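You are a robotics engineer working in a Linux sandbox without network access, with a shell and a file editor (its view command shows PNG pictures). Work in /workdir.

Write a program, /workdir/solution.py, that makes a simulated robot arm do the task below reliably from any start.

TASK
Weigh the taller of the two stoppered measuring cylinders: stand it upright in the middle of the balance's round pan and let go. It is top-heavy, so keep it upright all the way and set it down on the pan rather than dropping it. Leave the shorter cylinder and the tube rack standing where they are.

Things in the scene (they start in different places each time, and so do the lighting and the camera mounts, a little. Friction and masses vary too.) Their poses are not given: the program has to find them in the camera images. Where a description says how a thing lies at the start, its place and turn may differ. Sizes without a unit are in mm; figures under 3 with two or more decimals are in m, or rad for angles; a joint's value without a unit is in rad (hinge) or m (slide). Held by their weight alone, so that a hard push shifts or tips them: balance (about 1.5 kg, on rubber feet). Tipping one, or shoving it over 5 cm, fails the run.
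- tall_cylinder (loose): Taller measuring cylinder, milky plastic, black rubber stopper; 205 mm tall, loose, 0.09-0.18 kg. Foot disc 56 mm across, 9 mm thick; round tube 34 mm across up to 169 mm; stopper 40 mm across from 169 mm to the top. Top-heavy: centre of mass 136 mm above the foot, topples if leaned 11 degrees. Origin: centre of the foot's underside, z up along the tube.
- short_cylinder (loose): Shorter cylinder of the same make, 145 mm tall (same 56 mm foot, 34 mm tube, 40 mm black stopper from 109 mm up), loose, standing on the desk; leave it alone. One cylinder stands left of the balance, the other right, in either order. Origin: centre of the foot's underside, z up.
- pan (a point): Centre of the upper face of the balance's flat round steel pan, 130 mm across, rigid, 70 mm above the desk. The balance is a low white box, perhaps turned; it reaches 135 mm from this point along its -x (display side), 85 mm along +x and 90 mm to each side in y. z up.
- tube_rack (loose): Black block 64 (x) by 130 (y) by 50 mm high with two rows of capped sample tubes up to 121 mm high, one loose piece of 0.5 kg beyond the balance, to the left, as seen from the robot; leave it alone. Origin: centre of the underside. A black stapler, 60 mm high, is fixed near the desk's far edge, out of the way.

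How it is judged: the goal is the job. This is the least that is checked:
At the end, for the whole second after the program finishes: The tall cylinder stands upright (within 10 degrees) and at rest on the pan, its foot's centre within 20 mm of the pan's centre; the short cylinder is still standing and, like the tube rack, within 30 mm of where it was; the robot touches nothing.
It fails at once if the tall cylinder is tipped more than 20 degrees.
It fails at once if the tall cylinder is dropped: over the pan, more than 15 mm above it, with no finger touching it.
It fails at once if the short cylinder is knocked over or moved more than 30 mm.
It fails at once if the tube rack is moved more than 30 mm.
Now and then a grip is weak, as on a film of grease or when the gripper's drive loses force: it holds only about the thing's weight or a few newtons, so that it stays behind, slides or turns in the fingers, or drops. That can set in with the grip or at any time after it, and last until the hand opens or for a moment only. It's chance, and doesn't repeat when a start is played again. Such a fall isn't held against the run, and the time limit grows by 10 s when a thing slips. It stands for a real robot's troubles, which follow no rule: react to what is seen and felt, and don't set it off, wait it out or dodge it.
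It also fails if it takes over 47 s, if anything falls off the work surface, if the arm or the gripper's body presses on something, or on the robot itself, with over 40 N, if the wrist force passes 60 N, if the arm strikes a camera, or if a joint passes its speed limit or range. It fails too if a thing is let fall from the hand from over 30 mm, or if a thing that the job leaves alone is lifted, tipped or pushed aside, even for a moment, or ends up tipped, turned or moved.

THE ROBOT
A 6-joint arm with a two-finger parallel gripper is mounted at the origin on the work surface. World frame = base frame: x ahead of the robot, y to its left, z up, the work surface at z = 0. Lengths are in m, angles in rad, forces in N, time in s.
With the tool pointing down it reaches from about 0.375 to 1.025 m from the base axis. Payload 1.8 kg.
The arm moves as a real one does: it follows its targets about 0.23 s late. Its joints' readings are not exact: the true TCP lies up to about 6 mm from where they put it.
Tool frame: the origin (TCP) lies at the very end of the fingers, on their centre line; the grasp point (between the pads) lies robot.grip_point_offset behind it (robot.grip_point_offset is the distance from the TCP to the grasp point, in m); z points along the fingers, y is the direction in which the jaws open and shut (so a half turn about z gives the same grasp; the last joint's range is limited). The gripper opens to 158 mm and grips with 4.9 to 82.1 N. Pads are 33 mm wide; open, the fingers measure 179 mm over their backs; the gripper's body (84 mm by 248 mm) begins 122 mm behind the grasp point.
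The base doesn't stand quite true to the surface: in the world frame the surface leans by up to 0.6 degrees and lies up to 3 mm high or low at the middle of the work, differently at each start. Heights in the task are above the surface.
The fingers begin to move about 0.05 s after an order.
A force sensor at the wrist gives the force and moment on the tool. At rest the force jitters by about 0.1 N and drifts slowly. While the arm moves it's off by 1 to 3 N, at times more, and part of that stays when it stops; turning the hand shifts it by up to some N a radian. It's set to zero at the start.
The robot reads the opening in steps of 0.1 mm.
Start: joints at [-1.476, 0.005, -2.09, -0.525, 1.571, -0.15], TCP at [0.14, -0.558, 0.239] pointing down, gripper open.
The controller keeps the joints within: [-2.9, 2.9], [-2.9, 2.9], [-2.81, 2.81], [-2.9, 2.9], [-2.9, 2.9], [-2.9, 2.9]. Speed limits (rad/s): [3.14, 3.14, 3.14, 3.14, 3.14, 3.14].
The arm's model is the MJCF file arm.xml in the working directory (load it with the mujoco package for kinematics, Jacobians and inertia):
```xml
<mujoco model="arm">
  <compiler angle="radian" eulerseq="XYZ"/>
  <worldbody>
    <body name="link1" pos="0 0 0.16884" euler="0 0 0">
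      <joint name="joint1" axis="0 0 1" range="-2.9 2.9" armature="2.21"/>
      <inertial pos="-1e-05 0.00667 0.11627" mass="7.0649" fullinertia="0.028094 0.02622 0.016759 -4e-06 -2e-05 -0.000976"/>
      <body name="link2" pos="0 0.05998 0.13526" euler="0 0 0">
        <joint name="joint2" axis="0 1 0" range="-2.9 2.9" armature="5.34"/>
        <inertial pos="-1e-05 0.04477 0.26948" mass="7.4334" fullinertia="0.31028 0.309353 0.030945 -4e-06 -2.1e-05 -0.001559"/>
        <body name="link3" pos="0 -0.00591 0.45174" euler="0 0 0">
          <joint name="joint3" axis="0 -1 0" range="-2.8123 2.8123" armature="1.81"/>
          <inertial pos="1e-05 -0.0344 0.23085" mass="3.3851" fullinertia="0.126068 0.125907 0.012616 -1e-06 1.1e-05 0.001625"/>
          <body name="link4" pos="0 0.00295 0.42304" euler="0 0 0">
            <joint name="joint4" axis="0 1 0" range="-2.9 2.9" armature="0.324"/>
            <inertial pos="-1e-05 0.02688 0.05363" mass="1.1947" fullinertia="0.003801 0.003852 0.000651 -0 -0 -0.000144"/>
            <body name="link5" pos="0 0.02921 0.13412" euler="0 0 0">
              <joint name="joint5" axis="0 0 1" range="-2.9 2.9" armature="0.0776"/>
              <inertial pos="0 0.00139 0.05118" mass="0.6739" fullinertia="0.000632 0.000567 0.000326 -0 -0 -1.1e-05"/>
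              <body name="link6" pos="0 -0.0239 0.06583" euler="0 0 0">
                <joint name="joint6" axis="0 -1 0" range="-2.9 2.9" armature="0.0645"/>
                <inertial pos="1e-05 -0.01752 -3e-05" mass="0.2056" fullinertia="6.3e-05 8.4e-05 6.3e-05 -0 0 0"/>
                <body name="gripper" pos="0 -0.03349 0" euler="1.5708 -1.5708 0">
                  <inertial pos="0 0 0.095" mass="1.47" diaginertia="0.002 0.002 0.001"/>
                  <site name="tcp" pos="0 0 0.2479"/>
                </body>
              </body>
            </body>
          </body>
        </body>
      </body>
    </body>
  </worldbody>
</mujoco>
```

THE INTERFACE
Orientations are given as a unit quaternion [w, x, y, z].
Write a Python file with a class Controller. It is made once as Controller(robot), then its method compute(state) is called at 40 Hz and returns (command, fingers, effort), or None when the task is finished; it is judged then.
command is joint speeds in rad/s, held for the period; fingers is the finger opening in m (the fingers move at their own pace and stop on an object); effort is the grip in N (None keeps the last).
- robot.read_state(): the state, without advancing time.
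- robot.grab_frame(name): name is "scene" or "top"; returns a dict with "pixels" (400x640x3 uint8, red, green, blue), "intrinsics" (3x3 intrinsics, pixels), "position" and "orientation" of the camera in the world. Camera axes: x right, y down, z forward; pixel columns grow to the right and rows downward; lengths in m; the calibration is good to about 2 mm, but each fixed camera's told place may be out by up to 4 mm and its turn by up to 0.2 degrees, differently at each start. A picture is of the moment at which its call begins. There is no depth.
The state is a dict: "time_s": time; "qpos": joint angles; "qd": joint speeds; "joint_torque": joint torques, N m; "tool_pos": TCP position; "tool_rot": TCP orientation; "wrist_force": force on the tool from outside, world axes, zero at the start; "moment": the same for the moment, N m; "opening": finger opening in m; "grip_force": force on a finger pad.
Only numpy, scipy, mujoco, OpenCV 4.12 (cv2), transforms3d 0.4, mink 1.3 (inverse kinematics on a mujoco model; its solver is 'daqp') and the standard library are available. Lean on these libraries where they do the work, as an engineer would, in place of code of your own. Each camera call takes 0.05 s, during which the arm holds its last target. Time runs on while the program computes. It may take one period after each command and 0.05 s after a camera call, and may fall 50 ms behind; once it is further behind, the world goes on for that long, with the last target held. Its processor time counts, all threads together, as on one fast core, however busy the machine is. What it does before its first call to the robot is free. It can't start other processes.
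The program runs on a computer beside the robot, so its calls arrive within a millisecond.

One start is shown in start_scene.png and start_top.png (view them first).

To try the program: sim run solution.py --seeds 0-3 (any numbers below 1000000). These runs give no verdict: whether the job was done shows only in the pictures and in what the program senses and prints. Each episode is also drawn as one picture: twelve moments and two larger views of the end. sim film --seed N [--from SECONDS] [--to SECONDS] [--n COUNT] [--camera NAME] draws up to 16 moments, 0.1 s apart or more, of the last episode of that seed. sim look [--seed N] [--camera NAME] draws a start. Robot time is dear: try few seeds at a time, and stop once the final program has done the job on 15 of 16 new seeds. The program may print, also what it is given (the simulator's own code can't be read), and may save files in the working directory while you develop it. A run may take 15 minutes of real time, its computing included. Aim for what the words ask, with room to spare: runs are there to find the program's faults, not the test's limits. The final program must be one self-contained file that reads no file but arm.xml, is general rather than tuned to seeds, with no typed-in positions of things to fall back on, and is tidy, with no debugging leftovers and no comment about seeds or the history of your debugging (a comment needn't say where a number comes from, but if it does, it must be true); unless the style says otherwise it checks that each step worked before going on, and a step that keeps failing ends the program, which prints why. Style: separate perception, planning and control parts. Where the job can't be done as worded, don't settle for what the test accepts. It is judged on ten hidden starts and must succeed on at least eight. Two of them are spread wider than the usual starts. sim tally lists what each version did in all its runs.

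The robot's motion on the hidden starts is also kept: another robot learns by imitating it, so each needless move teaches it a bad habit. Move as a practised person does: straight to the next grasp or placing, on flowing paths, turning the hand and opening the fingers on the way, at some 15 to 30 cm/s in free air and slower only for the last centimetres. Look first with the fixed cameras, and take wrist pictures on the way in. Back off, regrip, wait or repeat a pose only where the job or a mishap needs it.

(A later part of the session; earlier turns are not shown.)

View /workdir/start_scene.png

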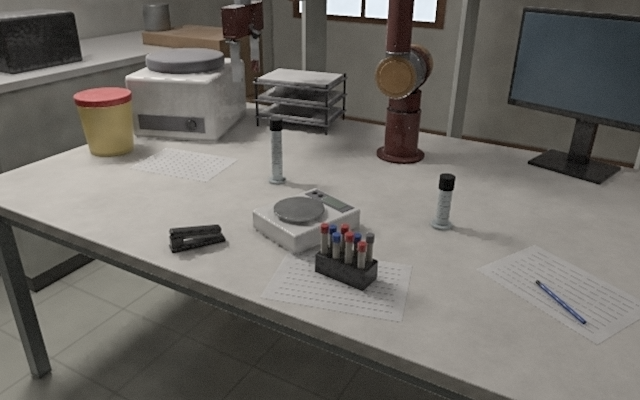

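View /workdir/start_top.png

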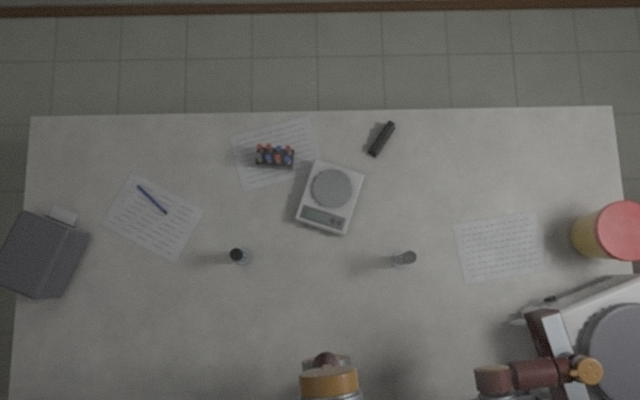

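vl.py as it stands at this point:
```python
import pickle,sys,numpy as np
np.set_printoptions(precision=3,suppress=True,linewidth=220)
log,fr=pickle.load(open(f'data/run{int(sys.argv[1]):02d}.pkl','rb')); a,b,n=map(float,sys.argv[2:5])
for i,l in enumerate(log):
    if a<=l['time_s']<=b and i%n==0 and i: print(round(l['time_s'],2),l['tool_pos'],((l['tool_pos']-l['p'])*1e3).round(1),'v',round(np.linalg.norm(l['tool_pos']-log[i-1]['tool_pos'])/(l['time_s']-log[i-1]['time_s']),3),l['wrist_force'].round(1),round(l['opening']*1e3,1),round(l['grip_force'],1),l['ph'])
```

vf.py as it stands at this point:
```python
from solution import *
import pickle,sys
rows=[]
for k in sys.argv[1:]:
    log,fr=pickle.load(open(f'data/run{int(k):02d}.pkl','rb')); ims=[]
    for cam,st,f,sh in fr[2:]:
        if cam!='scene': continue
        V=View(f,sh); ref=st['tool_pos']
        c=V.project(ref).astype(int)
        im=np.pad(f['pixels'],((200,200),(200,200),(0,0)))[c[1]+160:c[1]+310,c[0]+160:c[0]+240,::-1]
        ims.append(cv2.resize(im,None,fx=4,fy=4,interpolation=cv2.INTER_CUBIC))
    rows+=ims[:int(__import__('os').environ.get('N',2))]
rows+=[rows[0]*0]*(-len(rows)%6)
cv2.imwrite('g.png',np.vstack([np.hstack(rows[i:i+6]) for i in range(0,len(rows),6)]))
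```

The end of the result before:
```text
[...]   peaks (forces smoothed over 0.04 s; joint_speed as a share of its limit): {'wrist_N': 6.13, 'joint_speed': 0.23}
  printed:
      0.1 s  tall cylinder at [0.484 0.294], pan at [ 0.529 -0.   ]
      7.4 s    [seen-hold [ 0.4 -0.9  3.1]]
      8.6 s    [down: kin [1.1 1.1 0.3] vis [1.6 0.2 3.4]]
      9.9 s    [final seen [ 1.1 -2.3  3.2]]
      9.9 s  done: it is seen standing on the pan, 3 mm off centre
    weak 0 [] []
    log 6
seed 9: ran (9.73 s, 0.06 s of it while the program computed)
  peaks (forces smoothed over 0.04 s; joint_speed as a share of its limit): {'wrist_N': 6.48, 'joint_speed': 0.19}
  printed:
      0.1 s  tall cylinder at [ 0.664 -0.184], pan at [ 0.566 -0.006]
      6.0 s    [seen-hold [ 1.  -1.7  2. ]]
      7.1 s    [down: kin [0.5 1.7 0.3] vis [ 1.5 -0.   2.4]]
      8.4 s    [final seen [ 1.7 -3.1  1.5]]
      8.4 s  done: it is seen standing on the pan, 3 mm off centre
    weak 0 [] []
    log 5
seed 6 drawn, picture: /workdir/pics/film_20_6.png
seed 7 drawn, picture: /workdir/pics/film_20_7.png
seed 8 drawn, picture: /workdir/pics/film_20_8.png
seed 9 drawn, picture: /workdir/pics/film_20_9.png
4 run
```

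```bash
cd /workdir; python vl.py 4 2.3 8.2 3; sim film --seed 7 --from 2.4 --to 8.2 --n 16
```

```text
2.33 [ 0.456 -0.18   0.279] [-29.2 -30.6  17.4] v 0.22 [-2.1  2.1 -1.3] 85.0 0.0 transfer/follow
2.4 [ 0.465 -0.168  0.275] [-23.9 -23.3  24.9] v 0.192 [-1.8  2.1 -0.8] 85.0 0.0 transfer/follow
2.48 [ 0.474 -0.159  0.27 ] [-16.9 -16.4  34.6] v 0.167 [-1.8  2.1 -0.9] 85.0 0.0 transfer/follow
2.55 [ 0.482 -0.153  0.265] [ -8.9 -10.7  46.6] v 0.15 [-1.6  0.9  1.1] 85.0 0.0 transfer/follow
2.62 [ 0.486 -0.148  0.254] [-4.7 -5.7 56.4] v 0.185 [-1.5  0.7  0.3] 85.0 0.0 transfer/follow
2.7 [ 0.488 -0.145  0.239] [-2.4 -2.6 63.7] v 0.205 [-1.   1.4  0.4] 85.0 0.0 transfer/follow
2.77 [ 0.49  -0.144  0.223] [-0.5 -1.2 67.1] v 0.235 [-0.9  0.8 -0.4] 85.0 0.0 transfer/follow
2.85 [ 0.491 -0.143  0.203] [ 0.5 -0.4 64.2] v 0.264 [-1.3  1.  -1.5] 85.0 0.0 transfer/follow
2.92 [ 0.491 -0.143  0.183] [ 0.6  0.1 56.6] v 0.264 [-3.2  0.7 -1.7] 85.0 0.0 transfer/follow
3.0 [ 0.491 -0.142  0.165] [ 0.5  0.5 46.5] v 0.237 [-1.9 -0.3 -1.8] 85.0 0.0 transfer/follow
3.08 [ 0.491 -0.142  0.149] [ 0.3  0.7 34.8] v 0.198 [-1.1  0.4 -3.2] 85.0 0.0 transfer/follow
3.15 [ 0.491 -0.142  0.136] [ 0.   0.9 23.5] v 0.153 [-1.2  0.2 -2.5] 85.0 0.0 transfer/grip/settle
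3.23 [ 0.491 -0.142  0.127] [-0.2  1.  14.5] v 0.104 [-2.4  0.5 -2. ] 85.0 0.0 transfer/grip/settle
3.3 [ 0.491 -0.142  0.122] [-0.  1.  9.] v 0.059 [-2.2  0.5 -1.7] 85.0 0.0 transfer/grip
3.38 [ 0.491 -0.142  0.119] [0.6 0.7 5.9] v 0.035 [-1.9  0.4 -0.9] 84.0 0.0 transfer/grip
3.45 [ 0.492 -0.142  0.117] [0.8 0.6 3.9] v 0.025 [-1.9  0.7 -1. ] 78.2 0.0 transfer/grip
3.52 [ 0.491 -0.142  0.115] [0.6 0.7 2.4] v 0.017 [-2.1  0.8 -1.1] 71.1 0.0 transfer/grip
3.6 [ 0.491 -0.142  0.114] [0.5 0.8 1.5] v 0.011 [-2.5  1.1 -1.4] 63.6 0.0 transfer/grip
3.67 [ 0.491 -0.142  0.114] [0.4 0.8 0.8] v 0.008 [-2.4  0.7 -1.4] 56.1 0.0 transfer/grip
3.75 [ 0.491 -0.142  0.113] [0.3 0.9 0.4] v 0.005 [-2.5  0.6 -1.5] 48.6 0.0 transfer/grip
3.83 [ 0.491 -0.142  0.113] [0.2 0.9 0.1] v 0.003 [-2.1  0.7 -1.7] 41.1 0.0 transfer/grip
3.9 [ 0.491 -0.142  0.113] [ 0.2  1.1 -0.1] v 0.003 [-3.8  1.1  2.2] 33.8 12.6 transfer/grip
3.98 [ 0.491 -0.142  0.113] [ 0.3  0.9 -2. ] v 0.001 [-2.2  0.6 -0.7] 33.7 19.9 transfer/carry
4.05 [ 0.491 -0.142  0.113] [ 0.3  0.9 -7.8] v 0.0 [-2.3  0.7 -0.5] 33.7 19.9 transfer/carry
4.12 [ 0.491 -0.142  0.113] [  0.3   0.9 -17.5] v 0.001 [-2.3  0.6 -0.7] 33.7 19.9 transfer/carry
4.2 [ 0.489 -0.141  0.113] [ -2.    1.6 -30.7] v 0.053 [-1.9 -0.6 -2.9] 33.7 19.9 transfer/carry
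4.28 [ 0.486 -0.139  0.117] [ -4.8   3.6 -44.3] v 0.079 [-2.3  1.6 -5.3] 33.7 19.9 transfer/carry
4.35 [ 0.487 -0.14   0.127] [ -3.8   2.6 -50. ] v 0.159 [-2.1  0.2 -2.9] 33.7 19.9 transfer/carry
4.42 [ 0.488 -0.14   0.14 ] [ -3.1   0.9 -49.1] v 0.18 [-0.7  0.2 -2.4] 33.7 19.9 transfer/carry
4.5 [ 0.489 -0.141  0.154] [ -4.4  -4.1 -44.7] v 0.189 [-2.7  0.8 -2.9] 33.7 19.9 transfer/carry
4.58 [ 0.49  -0.141  0.168] [ -6.9 -12.2 -38.8] v 0.177 [-2.2  1.3 -1.4] 33.7 19.9 transfer/carry
4.65 [ 0.491 -0.14   0.18 ] [-11.  -22.9 -33. ] v 0.156 [-2.8 -0.2 -2.3] 33.7 19.9 transfer/carry
4.72 [ 0.492 -0.135  0.19 ] [-15.7 -33.8 -26.7] v 0.147 [-2.1 -0.5 -1.3] 33.7 19.9 transfer/carry
4.8 [ 0.496 -0.128  0.198] [-19.3 -42.6 -19.9] v 0.164 [-3.3 -0.1 -1. ] 33.7 19.9 transfer/carry
4.88 [ 0.5   -0.117  0.204] [-21.5 -48.1 -13.5] v 0.191 [-3.1 -0.3 -2.2] 33.7 19.9 transfer/carry
4.95 [ 0.506 -0.104  0.209] [-22.5 -51.4  -9. ] v 0.206 [-1.8  0.1 -1.6] 33.7 19.9 transfer/carry
5.03 [ 0.512 -0.089  0.213] [-23.7 -53.2  -5.3] v 0.221 [-3.   0.7 -2. ] 33.7 19.9 transfer/carry
5.1 [ 0.52  -0.074  0.216] [-23.1 -54.2  -1.9] v 0.227 [-1.6  1.7 -1. ] 33.7 19.9 transfer/carry
5.17 [ 0.526 -0.058  0.217] [-23.6 -55.   -0.4] v 0.234 [-1.4 -1.1 -2.7] 33.7 19.9 transfer/carry
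5.25 [ 0.532 -0.042  0.217] [-23.8 -54.6   1.7] v 0.231 [-1.3  0.3 -1.6] 33.7 19.9 transfer/carry
5.33 [ 0.539 -0.025  0.217] [-22.3 -51.    4.9] v 0.235 [-2.7  0.4 -2.1] 33.7 19.9 transfer/carry
5.4 [ 0.545 -0.009  0.215] [-19.9 -43.1   8.3] v 0.225 [-1.3  0.9 -2.3] 33.7 19.9 transfer/carry
5.47 [0.55  0.005 0.212] [-16.9 -32.1  10.8] v 0.201 [-1.7  2.2 -2.3] 33.7 19.9 transfer/carry
5.55 [0.554 0.017 0.209] [-11.7 -22.1  11.9] v 0.162 [-2.2  1.9 -2.2] 33.7 19.9 transfer/set_down/set_down
5.67 [0.561 0.03  0.202] [ -4.  -12.3   9.3] v 0.093 [-1.4  1.1 -2.9] 33.7 19.9 transfer/set_down/set_down
5.75 [0.562 0.034 0.199] [-1.6 -9.4  8.7] v 0.068 [-2.4  0.9 -2.6] 33.7 19.9 transfer/set_down/set_down
5.83 [0.565 0.037 0.198] [ 1.1 -6.6  9.2] v 0.054 [-2.9  0.8 -2.3] 33.7 19.9 transfer/set_down/set_down
5.9 [0.567 0.04  0.197] [ 3.4 -4.6  9.4] v 0.038 [-1.4  0.8 -1.2] 33.7 19.9 transfer/set_down/set_down
5.97 [0.566 0.041 0.194] [ 2.8 -2.9  7.3] v 0.059 [-2.1  0.5 -2.2] 33.7 19.9 transfer/set_down/set_down
6.05 [0.565 0.043 0.19 ] [ 1.  -1.7  4.7] v 0.047 [-2.3  1.1 -3.4] 33.7 19.9 transfer/set_down/set_down
6.12 [0.564 0.043 0.188] [ 0.5 -0.9  3.7] v 0.02 [-2.1  0.9 -2.8] 33.7 19.9 transfer/set_down/set_down
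6.2 [0.564 0.044 0.187] [ 0.6 -0.5  3.6] v 0.015 [-1.9  1.1 -2.2] 33.7 19.9 transfer/set_down/set_down
6.28 [0.564 0.044 0.186] [ 0.4 -0.3  3.3] v 0.017 [-2.1  1.1 -1.8] 33.7 19.9 transfer/set_down/set_down
6.35 [0.564 0.044 0.185] [ 0.1 -0.1  3. ] v 0.016 [-1.9  0.5 -2. ] 33.7 19.9 transfer/set_down/set_down
6.42 [0.564 0.044 0.185] [ 0.9 -0.   3.8] v 0.009 [-3.   0.8  2.4] 33.7 19.9 transfer/set_down/set_down
6.5 [0.565 0.045 0.185] [ 1.6  0.1 -0. ] v 0.01 [-3.5  0.5  5.6] 33.7 20.0 transfer/set_down/set_down/pause
6.58 [0.565 0.045 0.185] [ 1.8  0.1 -0. ] v 0.002 [-3.5  0.7  5.7] 33.7 20.0 transfer/set_down/set_down/pause
6.65 [0.565 0.045 0.185] [ 1.8  0.1 -0. ] v 0.001 [-3.1  0.9  6.2] 33.7 20.0 transfer/set_down/set_down/pause
6.72 [0.565 0.045 0.185] [ 1.8  0.1 -0. ] v 0.001 [-3.3  0.9  5.9] 33.7 20.0 transfer/release
6.8 [0.564 0.044 0.183] [ 0.4  0.  -1.6] v 0.042 [-2.5  0.1 -1.8] 38.3 0.0 transfer/release
6.88 [0.564 0.045 0.184] [ 0.8  0.1 -1.2] v 0.034 [-1.8  0.4 -1.4] 45.2 0.0 transfer/release
6.95 [0.565 0.044 0.184] [ 1.3 -0.  -0.6] v 0.014 [-2.   0.5 -0.1] 52.6 0.0 transfer/release
7.03 [0.563 0.045 0.183] [-0.6  0.2 -4.3] v 0.027 [-2.7  1.1 -2. ] 60.1 0.0 withdraw_and_check/withdraw_and_check/follow
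7.1 [0.563 0.045 0.183] [-0.3  0.2 -9.4] v 0.014 [-1.7  1.  -0.6] 74.9 0.0 withdraw_and_check/withdraw_and_check/follow
7.17 [0.562 0.045 0.183] [ -1.7   0.2 -19.3] v 0.036 [-1.7  0.9 -1.3] 82.9 0.0 withdraw_and_check/withdraw_and_check/follow
7.25 [0.559 0.045 0.183] [ -4.3   0.5 -31.8] v 0.04 [-2.7  0.6 -2.9] 84.6 0.0 withdraw_and_check/withdraw_and_check/follow
7.33 [0.559 0.045 0.19 ] [ -4.    0.4 -42.7] v 0.113 [-2.1  1.4 -3.1] 84.9 0.0 withdraw_and_check/withdraw_and_check/follow
7.4 [0.561 0.045 0.201] [ -2.2   0.3 -51.5] v 0.162 [-1.6  0.9 -2.7] 85.0 0.0 withdraw_and_check/withdraw_and_check/follow
7.47 [0.562 0.045 0.214] [ -1.7   0.2 -55.8] v 0.179 [-2.1  1.  -2.7] 85.0 0.0 withdraw_and_check/withdraw_and_check/follow
7.55 [0.562 0.045 0.229] [ -1.4   0.3 -53.8] v 0.217 [-2.5  0.4 -1.8] 85.0 0.0 withdraw_and_check/withdraw_and_check/follow
7.62 [0.563 0.045 0.246] [ -0.4   0.2 -46.3] v 0.228 [-1.2  1.7 -1.5] 85.0 0.0 withdraw_and_check/withdraw_and_check/follow
7.7 [0.564 0.045 0.262] [  0.3   0.2 -36.1] v 0.2 [-1.5  1.3 -0.5] 85.0 0.0 withdraw_and_check/withdraw_and_check/follow
7.78 [0.564 0.045 0.275] [  0.4   0.1 -25.1] v 0.16 [-1.3  0.9 -0.5] 85.0 0.0 withdraw_and_check/withdraw_and_check/follow
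7.85 [0.564 0.045 0.285] [  0.3   0.2 -15.2] v 0.116 [-1.5  1.1 -0.6] 85.0 0.0 withdraw_and_check/withdraw_and_check/settle
picture: /workdir/pics/part_0_7.png
```

```bash
cd /workdir; cat > tamper.py <<'E'

_D=Controller
class Controller(_D):
    t0=None; over=False; loose=False
    def compute(s,st):
        ph=s.log[-1]['ph'] if s.log else ''; t=st['time_s']; st=dict(st)
        if s.t0 is None and ('carry' in ph if MODE!='weak' else 'grip' in ph): s.t0=t
        if 'release' in ph: s.over=True
        on=s.t0 is not None and not s.over and WIN[0]<=t-s.t0<WIN[1]
        if on and MODE=='weak': st['grip_force']=min(st['grip_force'],2.)
        hide=s.t0 is not None and not s.over and WIN[0]<=t-s.t0<WIN[1]+0.1
        if hide and MODE=='hide': st['opening']=0.034
        out=super().compute(st)
        if out is not None and on and MODE!='weak': out=(out[0],WIDTH,out[2])
        return out
E
mk(){ (cat solution.py wrap.py tamper.py; echo "$2") > $1.py; }
mk tA "MODE,WIN,WIDTH='open',(0.9,99),0.0352"; mk tB "MODE,WIN,WIDTH='hide',(0,0.33),0.043"; mk tC "MODE,WIN,WIDTH='hide',(0,0.9),0.07"; mk tD "MODE,WIN,WIDTH='weak',(0,99),0"
sim run tA.py --seeds 7-7; sim run tB.py --seeds 7-7; sim run tC.py --seeds 7-7; sim run tD.py --seeds 7-7
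```

```text
seed 7: ran (10.0 s, 0.05 s of it while the program computed)
  peaks (forces smoothed over 0.04 s; joint_speed as a share of its limit): {'wrist_N': 4.59, 'joint_speed': 0.25}
  printed:
      0.1 s  tall cylinder at [ 0.491 -0.143], pan at [0.566 0.037]
      5.6 s    [seen-hold [ 1.7 -3.5  0. ]]
      7.2 s  no touch felt at the full depth; the grip may be weak
      7.4 s    [down: kin [-2.1  3.7 -9.2] vis [-0.3  0.2 -9.1]]
      8.7 s    [final seen [ 0.  -0.   2.5]]
      8.7 s  done: it is seen standing on the pan, 0 mm off centre
    weak 130 [(4.08, 11.1, 33.8), (4.1, 5.2, 33.9), (4.12, 3.9, 33.9)] [(7.35, 0.1, 35.2)]
    log 7
seed 7 drawn, picture: /workdir/pics/film_21_7.png
1 run
seed 7: ran (13.0 s, 0.05 s of it while the program computed)
  peaks (forces smoothed over 0.04 s; joint_speed as a share of its limit): {'wrist_N': 6.09, 'joint_speed': 0.25}
  printed:
      0.1 s  tall cylinder at [ 0.491 -0.143], pan at [0.566 0.037]
      4.4 s  the cylinder is sliding down in the fingers
      4.7 s    [seen-hold [ 2.1 -3.5 18.2]]
      6.3 s    [down: kin [-0.2  3.4 20.4] vis [ 2.  -0.   2.6]]
      6.6 s  it is back in its place; gripping again
      9.3 s    [seen-hold [ 1.9 -3.9  1. ]]
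     10.4 s    [down: kin [-0.2  4.   1.8] vis [1.7 0.2 2.9]]
     11.7 s    [final seen [ 0.2 -0.4  1.5]]
     11.7 s  done: it is seen standing on the pan, 0 mm off centre
    weak 102 [(4.03, 0.0, 34.0), (4.05, 0.0, 34.0), (4.08, 0.0, 34.0)] [(6.6, 0.0, 54.6)]
    log 8
seed 7 drawn, picture: /workdir/pics/film_22_7.png
1 run
seed 7: ran (15.81 s, 0.06 s of it while the program computed)
  peaks (forces smoothed over 0.04 s; joint_speed as a share of its limit): {'wrist_N': 5.89, 'joint_speed': 0.27}
  printed:
      0.1 s  tall cylinder at [ 0.491 -0.143], pan at [0.566 0.037]
      5.0 s  the cylinder is sliding down in the fingers
      5.2 s    [seen-hold [ 23.1 -41.3 -42.9]]
      5.2 s  the cylinder has slipped out of the fingers
      7.9 s  tall cylinder at [ 0.493 -0.147  0.   ]
     12.1 s    [seen-hold [ 1.9 -3.9  1.5]]
     13.2 s    [down: kin [-0.1  4.   1.9] vis [1.8 0.1 3.4]]
     14.5 s    [final seen [ 0.6 -1.3  2.5]]
     14.5 s  done: it is seen standing on the pan, 1 mm off centre
    weak 45 [(4.03, 0.0, 34.0), (4.06, 0.0, 34.0), (4.08, 0.0, 34.0)] [(5.13, 0.0, 22.9)]
    log 9
seed 7 drawn, picture: /workdir/pics/film_23_7.png
1 run
seed 7: ran (10.17 s)
  peaks (forces smoothed over 0.04 s; joint_speed as a share of its limit): {'wrist_N': 5.95, 'joint_speed': 0.25}
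  printed:
      0.1 s  tall cylinder at [ 0.491 -0.143], pan at [0.566 0.037]
      4.4 s  the grip is weak; gripping again
      6.5 s    [seen-hold [ 1.7 -3.4  2. ]]
      7.5 s    [down: kin [0.  3.6 1.8] vis [1.7 0.1 3.9]]
      8.9 s    [final seen [ 0.6 -1.3  2.5]]
      8.9 s  done: it is seen standing on the pan, 1 mm off centre
    weak 0 [] []
    log 10
seed 7 drawn, picture: /workdir/pics/film_24_7.png
1 run
```

```bash
cd /workdir; python vl.py 7 3.9 7.8 3; echo; python vl.py 8 3.9 6.6 3; N=3 python vf.py 7 8
```

View /workdir/g.png

```text
3.9 [ 0.491 -0.142  0.113] [ 0.2  1.1 -0.1] v 0.003 [-3.8  1.1  2.2] 33.8 12.6 transfer/grip
3.98 [ 0.491 -0.142  0.113] [ 0.3  0.9 -2. ] v 0.001 [-2.2  0.6 -0.7] 33.7 19.9 transfer/carry
4.05 [ 0.491 -0.142  0.113] [ 0.3  0.9 -7.8] v 0.0 [-2.3  0.7 -0.5] 33.7 19.9 transfer/carry
4.12 [ 0.491 -0.142  0.113] [  0.2   1.  -17.6] v 0.003 [-2.2  0.6 -1.1] 33.9 3.9 transfer/carry
4.2 [ 0.489 -0.141  0.113] [ -1.8   1.5 -30.5] v 0.047 [-1.8 -0.8 -2.4] 34.0 3.4 transfer/carry
4.28 [ 0.486 -0.139  0.117] [ -4.5   3.5 -44.1] v 0.077 [-2.2  1.7 -5.2] 34.4 3.3 transfer/carry
4.35 [ 0.487 -0.14   0.127] [ -4.    2.6 -50.1] v 0.157 [-2.2  0.2 -3.1] 34.4 3.3 transfer/carry
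4.42 [ 0.488 -0.14   0.14 ] [ -3.2   1.  -49.1] v 0.182 [-0.6  0.2 -2.4] 34.4 3.3 transfer/carry
4.5 [ 0.489 -0.141  0.154] [ -4.5  -4.1 -44.7] v 0.19 [-2.6  0.8 -2.9] 34.4 3.3 transfer/carry
4.58 [ 0.49  -0.141  0.168] [ -7.  -12.2 -38.9] v 0.177 [-2.2  1.2 -1.4] 34.4 3.3 transfer/carry
4.65 [ 0.491 -0.14   0.18 ] [-11.1 -22.9 -33. ] v 0.156 [-2.8 -0.2 -2.3] 34.4 3.3 transfer/carry
4.72 [ 0.492 -0.135  0.19 ] [-15.7 -33.7 -26.8] v 0.147 [-2.1 -0.5 -1.3] 34.4 3.3 transfer/carry
4.8 [ 0.496 -0.128  0.198] [-19.4 -42.6 -20. ] v 0.164 [-3.3 -0.1 -1. ] 34.3 3.3 transfer/carry
4.88 [ 0.5   -0.117  0.204] [-21.5 -48.1 -13.6] v 0.191 [-3.1 -0.3 -2.2] 34.3 3.3 transfer/carry
4.95 [ 0.506 -0.104  0.209] [-22.6 -51.4  -9. ] v 0.206 [-1.8  0.2 -1.6] 34.8 1.3 transfer/carry
5.03 [ 0.512 -0.089  0.213] [-23.7 -53.2  -5.3] v 0.221 [-2.9  0.7 -2.1] 35.1 0.5 transfer/carry
5.1 [ 0.519 -0.074  0.216] [-23.1 -54.2  -2. ] v 0.227 [-1.7  1.7 -1. ] 35.2 0.4 transfer/carry
5.17 [ 0.526 -0.058  0.217] [-23.6 -54.9  -0.5] v 0.234 [-1.4 -1.  -2.7] 35.2 0.5 transfer/carry
5.25 [ 0.532 -0.042  0.217] [-23.8 -54.6   1.6] v 0.231 [-1.3  0.3 -1.6] 35.2 0.5 transfer/carry
5.33 [ 0.539 -0.025  0.217] [-22.4 -51.    4.9] v 0.235 [-2.7  0.4 -2.1] 35.2 0.5 transfer/carry
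5.4 [ 0.545 -0.009  0.215] [-20.  -43.1   8.3] v 0.225 [-1.3  0.9 -2.3] 35.2 0.5 transfer/carry
5.47 [0.55  0.005 0.212] [-16.9 -32.1  10.8] v 0.201 [-1.7  2.2 -2.3] 35.2 0.5 transfer/carry
5.55 [0.554 0.017 0.209] [-12.  -21.4  11.9] v 0.163 [-2.2  1.9 -2.2] 35.2 0.5 transfer/set_down/set_down
5.67 [0.561 0.03  0.202] [ -4.9 -10.5   9.2] v 0.093 [-1.5  1.1 -2.9] 35.2 0.5 transfer/set_down/set_down
5.75 [0.563 0.034 0.199] [-2.8 -7.2  8.7] v 0.064 [-2.4  1.1 -2.4] 35.2 0.5 transfer/set_down/set_down
5.83 [0.565 0.036 0.197] [-0.3 -4.8  8.7] v 0.049 [-2.9  0.8 -2.3] 35.2 0.5 transfer/set_down/set_down
5.9 [0.567 0.038 0.196] [ 2.1 -3.3  8.8] v 0.037 [-1.8  0.9 -1.8] 35.2 0.5 transfer/set_down/set_down
5.97 [0.568 0.039 0.194] [ 2.6 -2.1  7.6] v 0.04 [-2.   0.3 -1.9] 35.2 0.5 transfer/set_down/set_down
6.05 [0.566 0.04  0.191] [ 1.3 -1.2  5.2] v 0.048 [-2.2  1.1 -3.1] 35.2 0.5 transfer/set_down/set_down
6.12 [0.565 0.041 0.189] [ 0.5 -0.7  3.9] v 0.025 [-2.2  0.8 -2.9] 35.2 0.5 transfer/set_down/set_down
6.2 [0.565 0.041 0.187] [ 0.5 -0.3  3.6] v 0.014 [-2.1  1.1 -1.8] 35.2 0.5 transfer/set_down/set_down
6.28 [0.566 0.041 0.187] [ 1.1 -0.3  4.1] v 0.01 [-1.7  1.  -0.2] 35.2 0.2 transfer/set_down/set_down
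6.35 [0.566 0.041 0.186] [ 0.9 -0.2  3.8] v 0.024 [-1.7  0.4 -0.7] 35.2 0.1 transfer/set_down/set_down
6.42 [0.565 0.041 0.184] [ 0.2 -0.   3. ] v 0.022 [-2.   1.  -1.1] 35.2 0.3 transfer/set_down/set_down
6.5 [0.565 0.041 0.183] [0.  0.  2.8] v 0.012 [-1.8  0.5 -0.6] 35.2 0.1 transfer/set_down/set_down
6.58 [0.565 0.041 0.182] [0.1 0.  2.8] v 0.013 [-1.7  0.4 -0.9] 35.2 0.0 transfer/set_down/set_down
6.65 [0.565 0.042 0.181] [-0.1  0.1  2.7] v 0.014 [-1.3  0.9 -0.5] 35.2 0.1 transfer/set_down/set_down
6.72 [0.565 0.041 0.18 ] [-0.1  0.1  2.6] v 0.012 [-1.8  0.7 -1.1] 35.2 0.1 transfer/set_down/set_down
6.8 [0.565 0.041 0.179] [-0.1  0.   2.7] v 0.011 [-2.   0.3 -0.8] 35.2 0.1 transfer/set_down/set_down
6.88 [0.565 0.041 0.178] [-0.1  0.   2.6] v 0.013 [-1.6  0.3 -0.8] 35.2 0.1 transfer/set_down/set_down
6.95 [0.565 0.041 0.177] [-0.2  0.   2.6] v 0.013 [-2.3  0.4 -0.8] 35.2 0.2 transfer/set_down/set_down
7.03 [0.565 0.041 0.176] [-0.2  0.   2.5] v 0.012 [-2.   0.5 -0.6] 35.2 0.2 transfer/set_down/set_down
7.1 [0.565 0.041 0.176] [-0.2  0.   2.5] v 0.012 [-1.9  0.6 -0.8] 35.2 0.2 transfer/set_down/set_down
7.17 [0.565 0.041 0.175] [-0.2  0.  -0.3] v 0.012 [-1.9  0.7 -0.6] 35.2 0.2 transfer/set_down/set_down/pause
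7.25 [0.565 0.041 0.174] [-0.4  0.  -1.2] v 0.011 [-1.8  0.4 -1. ] 35.2 0.2 transfer/set_down/set_down/pause
7.33 [0.564 0.042 0.174] [-0.5  0.2 -1.2] v 0.006 [-2.   1.1 -1.5] 35.2 0.1 transfer/set_down/set_down/pause
7.4 [0.565 0.042 0.174] [-0.4  0.1 -1.2] v 0.004 [-1.8  0.9 -1.2] 35.2 0.1 transfer/release
7.47 [0.565 0.042 0.174] [-0.4  0.2 -1.2] v 0.008 [-1.8  1.2 -1.3] 37.0 0.0 transfer/release
7.55 [0.564 0.042 0.174] [-0.5  0.3 -1.2] v 0.003 [-2.2  0.7 -1.2] 44.2 0.0 transfer/release
7.62 [0.565 0.042 0.174] [-0.4  0.1 -1.2] v 0.001 [-1.7  0.7 -1.2] 51.6 0.0 transfer/release
7.7 [0.565 0.042 0.174] [-0.4  0.3 -2.5] v 0.001 [-2.   1.2 -0.9] 59.1 0.0 withdraw_and_check/withdraw_and_check/follow
7.78 [0.565 0.042 0.174] [-0.5  0.2 -6.7] v 0.001 [-2.   0.7 -1.1] 70.4 0.0 withdraw_and_check/withdraw_and_check/follow

3.9 [ 0.491 -0.142  0.113] [ 0.2  1.1 -0.1] v 0.003 [-3.8  1.1  2.2] 33.8 12.6 transfer/grip
3.98 [ 0.491 -0.142  0.113] [ 0.3  0.9 -2. ] v 0.001 [-2.2  0.6 -0.7] 34.0 19.9 transfer/carry
4.05 [ 0.491 -0.142  0.113] [ 0.2  1.  -7.9] v 0.004 [-2.   0.9 -1.3] 34.0 0.0 transfer/carry
4.12 [ 0.491 -0.142  0.113] [  0.1   0.9 -17.6] v 0.001 [-2.2  0.5 -1.4] 34.0 0.0 transfer/carry
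4.2 [ 0.489 -0.141  0.114] [ -1.6   1.5 -30.3] v 0.046 [-1.9 -0.7 -1.6] 34.0 0.0 transfer/carry
4.28 [ 0.487 -0.14   0.117] [ -4.2   3.2 -43.7] v 0.079 [-2.2  1.4 -4. ] 34.0 0.0 transfer/carry
4.35 [ 0.487 -0.14   0.127] [ -3.4   2.4 -49.6] v 0.156 [-2.   0.3 -2. ] 34.0 0.1 transfer/carry
4.42 [ 0.488 -0.14   0.14 ] [ -2.6   2.2 -41.4] v 0.172 [-0.6  0.3 -2.4] 38.2 20.0 transfer/carry/catch_slide/settle
4.5 [ 0.489 -0.141  0.154] [ -1.9   1.7 -27.6] v 0.188 [-3.   0.8 -2.5] 38.2 20.0 transfer/carry/catch_slide/settle
4.58 [ 0.491 -0.142  0.165] [ -0.2   1.1 -15.8] v 0.134 [-1.7  1.3  0. ] 38.2 20.0 transfer/carry/catch_slide/settle
4.7 [ 0.489 -0.141  0.173] [-0.4 -0.6 -4.2] v 0.038 [-2.1  0.8 -1.8] 38.2 20.0 transfer/carry/catch_slide/set_down/set_down
4.78 [ 0.489 -0.141  0.175] [-0.1 -1.8  1.7] v 0.026 [-2.3  0.7 -1.8] 38.2 20.0 transfer/carry/catch_slide/set_down/set_down
4.85 [ 0.489 -0.141  0.176] [ 0.3 -2.2  6.1] v 0.006 [-2.   1.  -1.6] 38.2 20.0 transfer/carry/catch_slide/set_down/set_down
4.92 [ 0.489 -0.141  0.175] [-0.1 -2.4  9.2] v 0.008 [-2.3  0.4 -2.9] 38.2 20.0 transfer/carry/catch_slide/set_down/set_down
5.0 [ 0.49  -0.141  0.176] [ 1.1 -2.9 13.4] v 0.026 [-2.1  0.7 -0.7] 38.2 20.0 transfer/carry/catch_slide/set_down/set_down
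5.08 [ 0.491 -0.141  0.174] [ 1.8 -2.8 14.9] v 0.05 [-1.6  1.2 -0.8] 38.2 20.0 transfer/carry/catch_slide/set_down/set_down
5.15 [ 0.489 -0.14   0.169] [ 0.4 -1.7 13.5] v 0.075 [-1.9  0.2 -2.8] 38.2 20.0 transfer/carry/catch_slide/set_down/set_down
5.22 [ 0.489 -0.139  0.164] [-0.2 -0.9 12.5] v 0.059 [-2.3  0.9 -2.5] 38.2 20.0 transfer/carry/catch_slide/set_down/set_down
5.3 [ 0.489 -0.139  0.16 ] [-0.  -0.6 12.3] v 0.051 [-2.4  0.3 -2.5] 38.2 20.0 transfer/carry/catch_slide/set_down/set_down
5.38 [ 0.489 -0.139  0.156] [ 0.  -0.3 12.2] v 0.053 [-2.   0.3 -2.4] 38.2 20.0 transfer/carry/catch_slide/set_down/set_down
5.45 [ 0.489 -0.138  0.152] [-0.1 -0.  11.6] v 0.053 [-1.8  1.2 -2.2] 38.2 20.0 transfer/carry/catch_slide/set_down/set_down
5.53 [ 0.489 -0.138  0.148] [-0.1  0.1 10.4] v 0.051 [-2.   1.2 -1.9] 38.2 20.0 transfer/carry/catch_slide/set_down/set_down
5.6 [ 0.489 -0.138  0.144] [-0.1  0.2  8.4] v 0.048 [-2.   0.9 -2.9] 38.2 20.0 transfer/carry/catch_slide/set_down/set_down
5.67 [ 0.489 -0.138  0.141] [-0.2  0.3  6.1] v 0.041 [-1.8  0.5 -2.7] 38.2 20.0 transfer/carry/catch_slide/set_down/set_down
5.75 [ 0.489 -0.138  0.139] [-0.3  0.3  4.4] v 0.03 [-2.1  0.8 -2.1] 38.2 20.0 transfer/carry/catch_slide/set_down/set_down
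5.83 [ 0.489 -0.138  0.137] [-0.2  0.3  3.6] v 0.021 [-2.6  0.7 -2.3] 38.2 20.0 transfer/carry/catch_slide/set_down/set_down
5.9 [ 0.489 -0.138  0.136] [-0.1  0.3  3.2] v 0.016 [-2.1  0.8 -2.2] 38.2 20.0 transfer/carry/catch_slide/set_down/set_down
5.97 [ 0.489 -0.138  0.134] [-0.   0.2  3. ] v 0.014 [-2.3  0.5 -2.4] 38.2 20.0 transfer/carry/catch_slide/set_down/set_down
6.05 [ 0.489 -0.138  0.133] [0.1 0.2 3. ] v 0.011 [-2.8  0.9  0.5] 38.2 20.0 transfer/carry/catch_slide/set_down/set_down
6.12 [ 0.49  -0.138  0.133] [1.1 0.1 0. ] v 0.014 [-2.5  1.4  2.1] 38.2 20.0 transfer/carry/catch_slide/set_down/set_down
6.2 [ 0.491 -0.138  0.133] [ 2.   0.  -0.1] v 0.01 [-2.9  2.   6.2] 38.2 19.9 transfer/carry/catch_slide/set_down/set_down/pause
6.28 [ 0.491 -0.138  0.133] [ 1.9 -0.  -0.1] v 0.002 [-3.4  2.1  6.1] 38.2 19.9 transfer/carry/catch_slide/set_down/set_down/pause
6.35 [ 0.491 -0.138  0.133] [ 2.  -0.  -0.1] v 0.003 [-2.9  1.6  6. ] 38.2 19.9 transfer/carry/catch_slide/release
6.42 [ 0.49  -0.139  0.133] [ 1.5 -0.3 -0.3] v 0.022 [-1.2  1.   0.3] 39.3 0.0 transfer/carry/catch_slide/release
6.5 [ 0.489 -0.139  0.132] [-0.1 -0.4 -1.7] v 0.01 [-2.8 -0.  -2.1] 45.0 0.1 transfer/carry/catch_slide/release
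6.58 [ 0.49  -0.139  0.133] [ 1.  -0.3 -0.7] v 0.019 [-1.4  1.  -0.3] 52.1 0.0 transfer/carry/catch_slide/release
```

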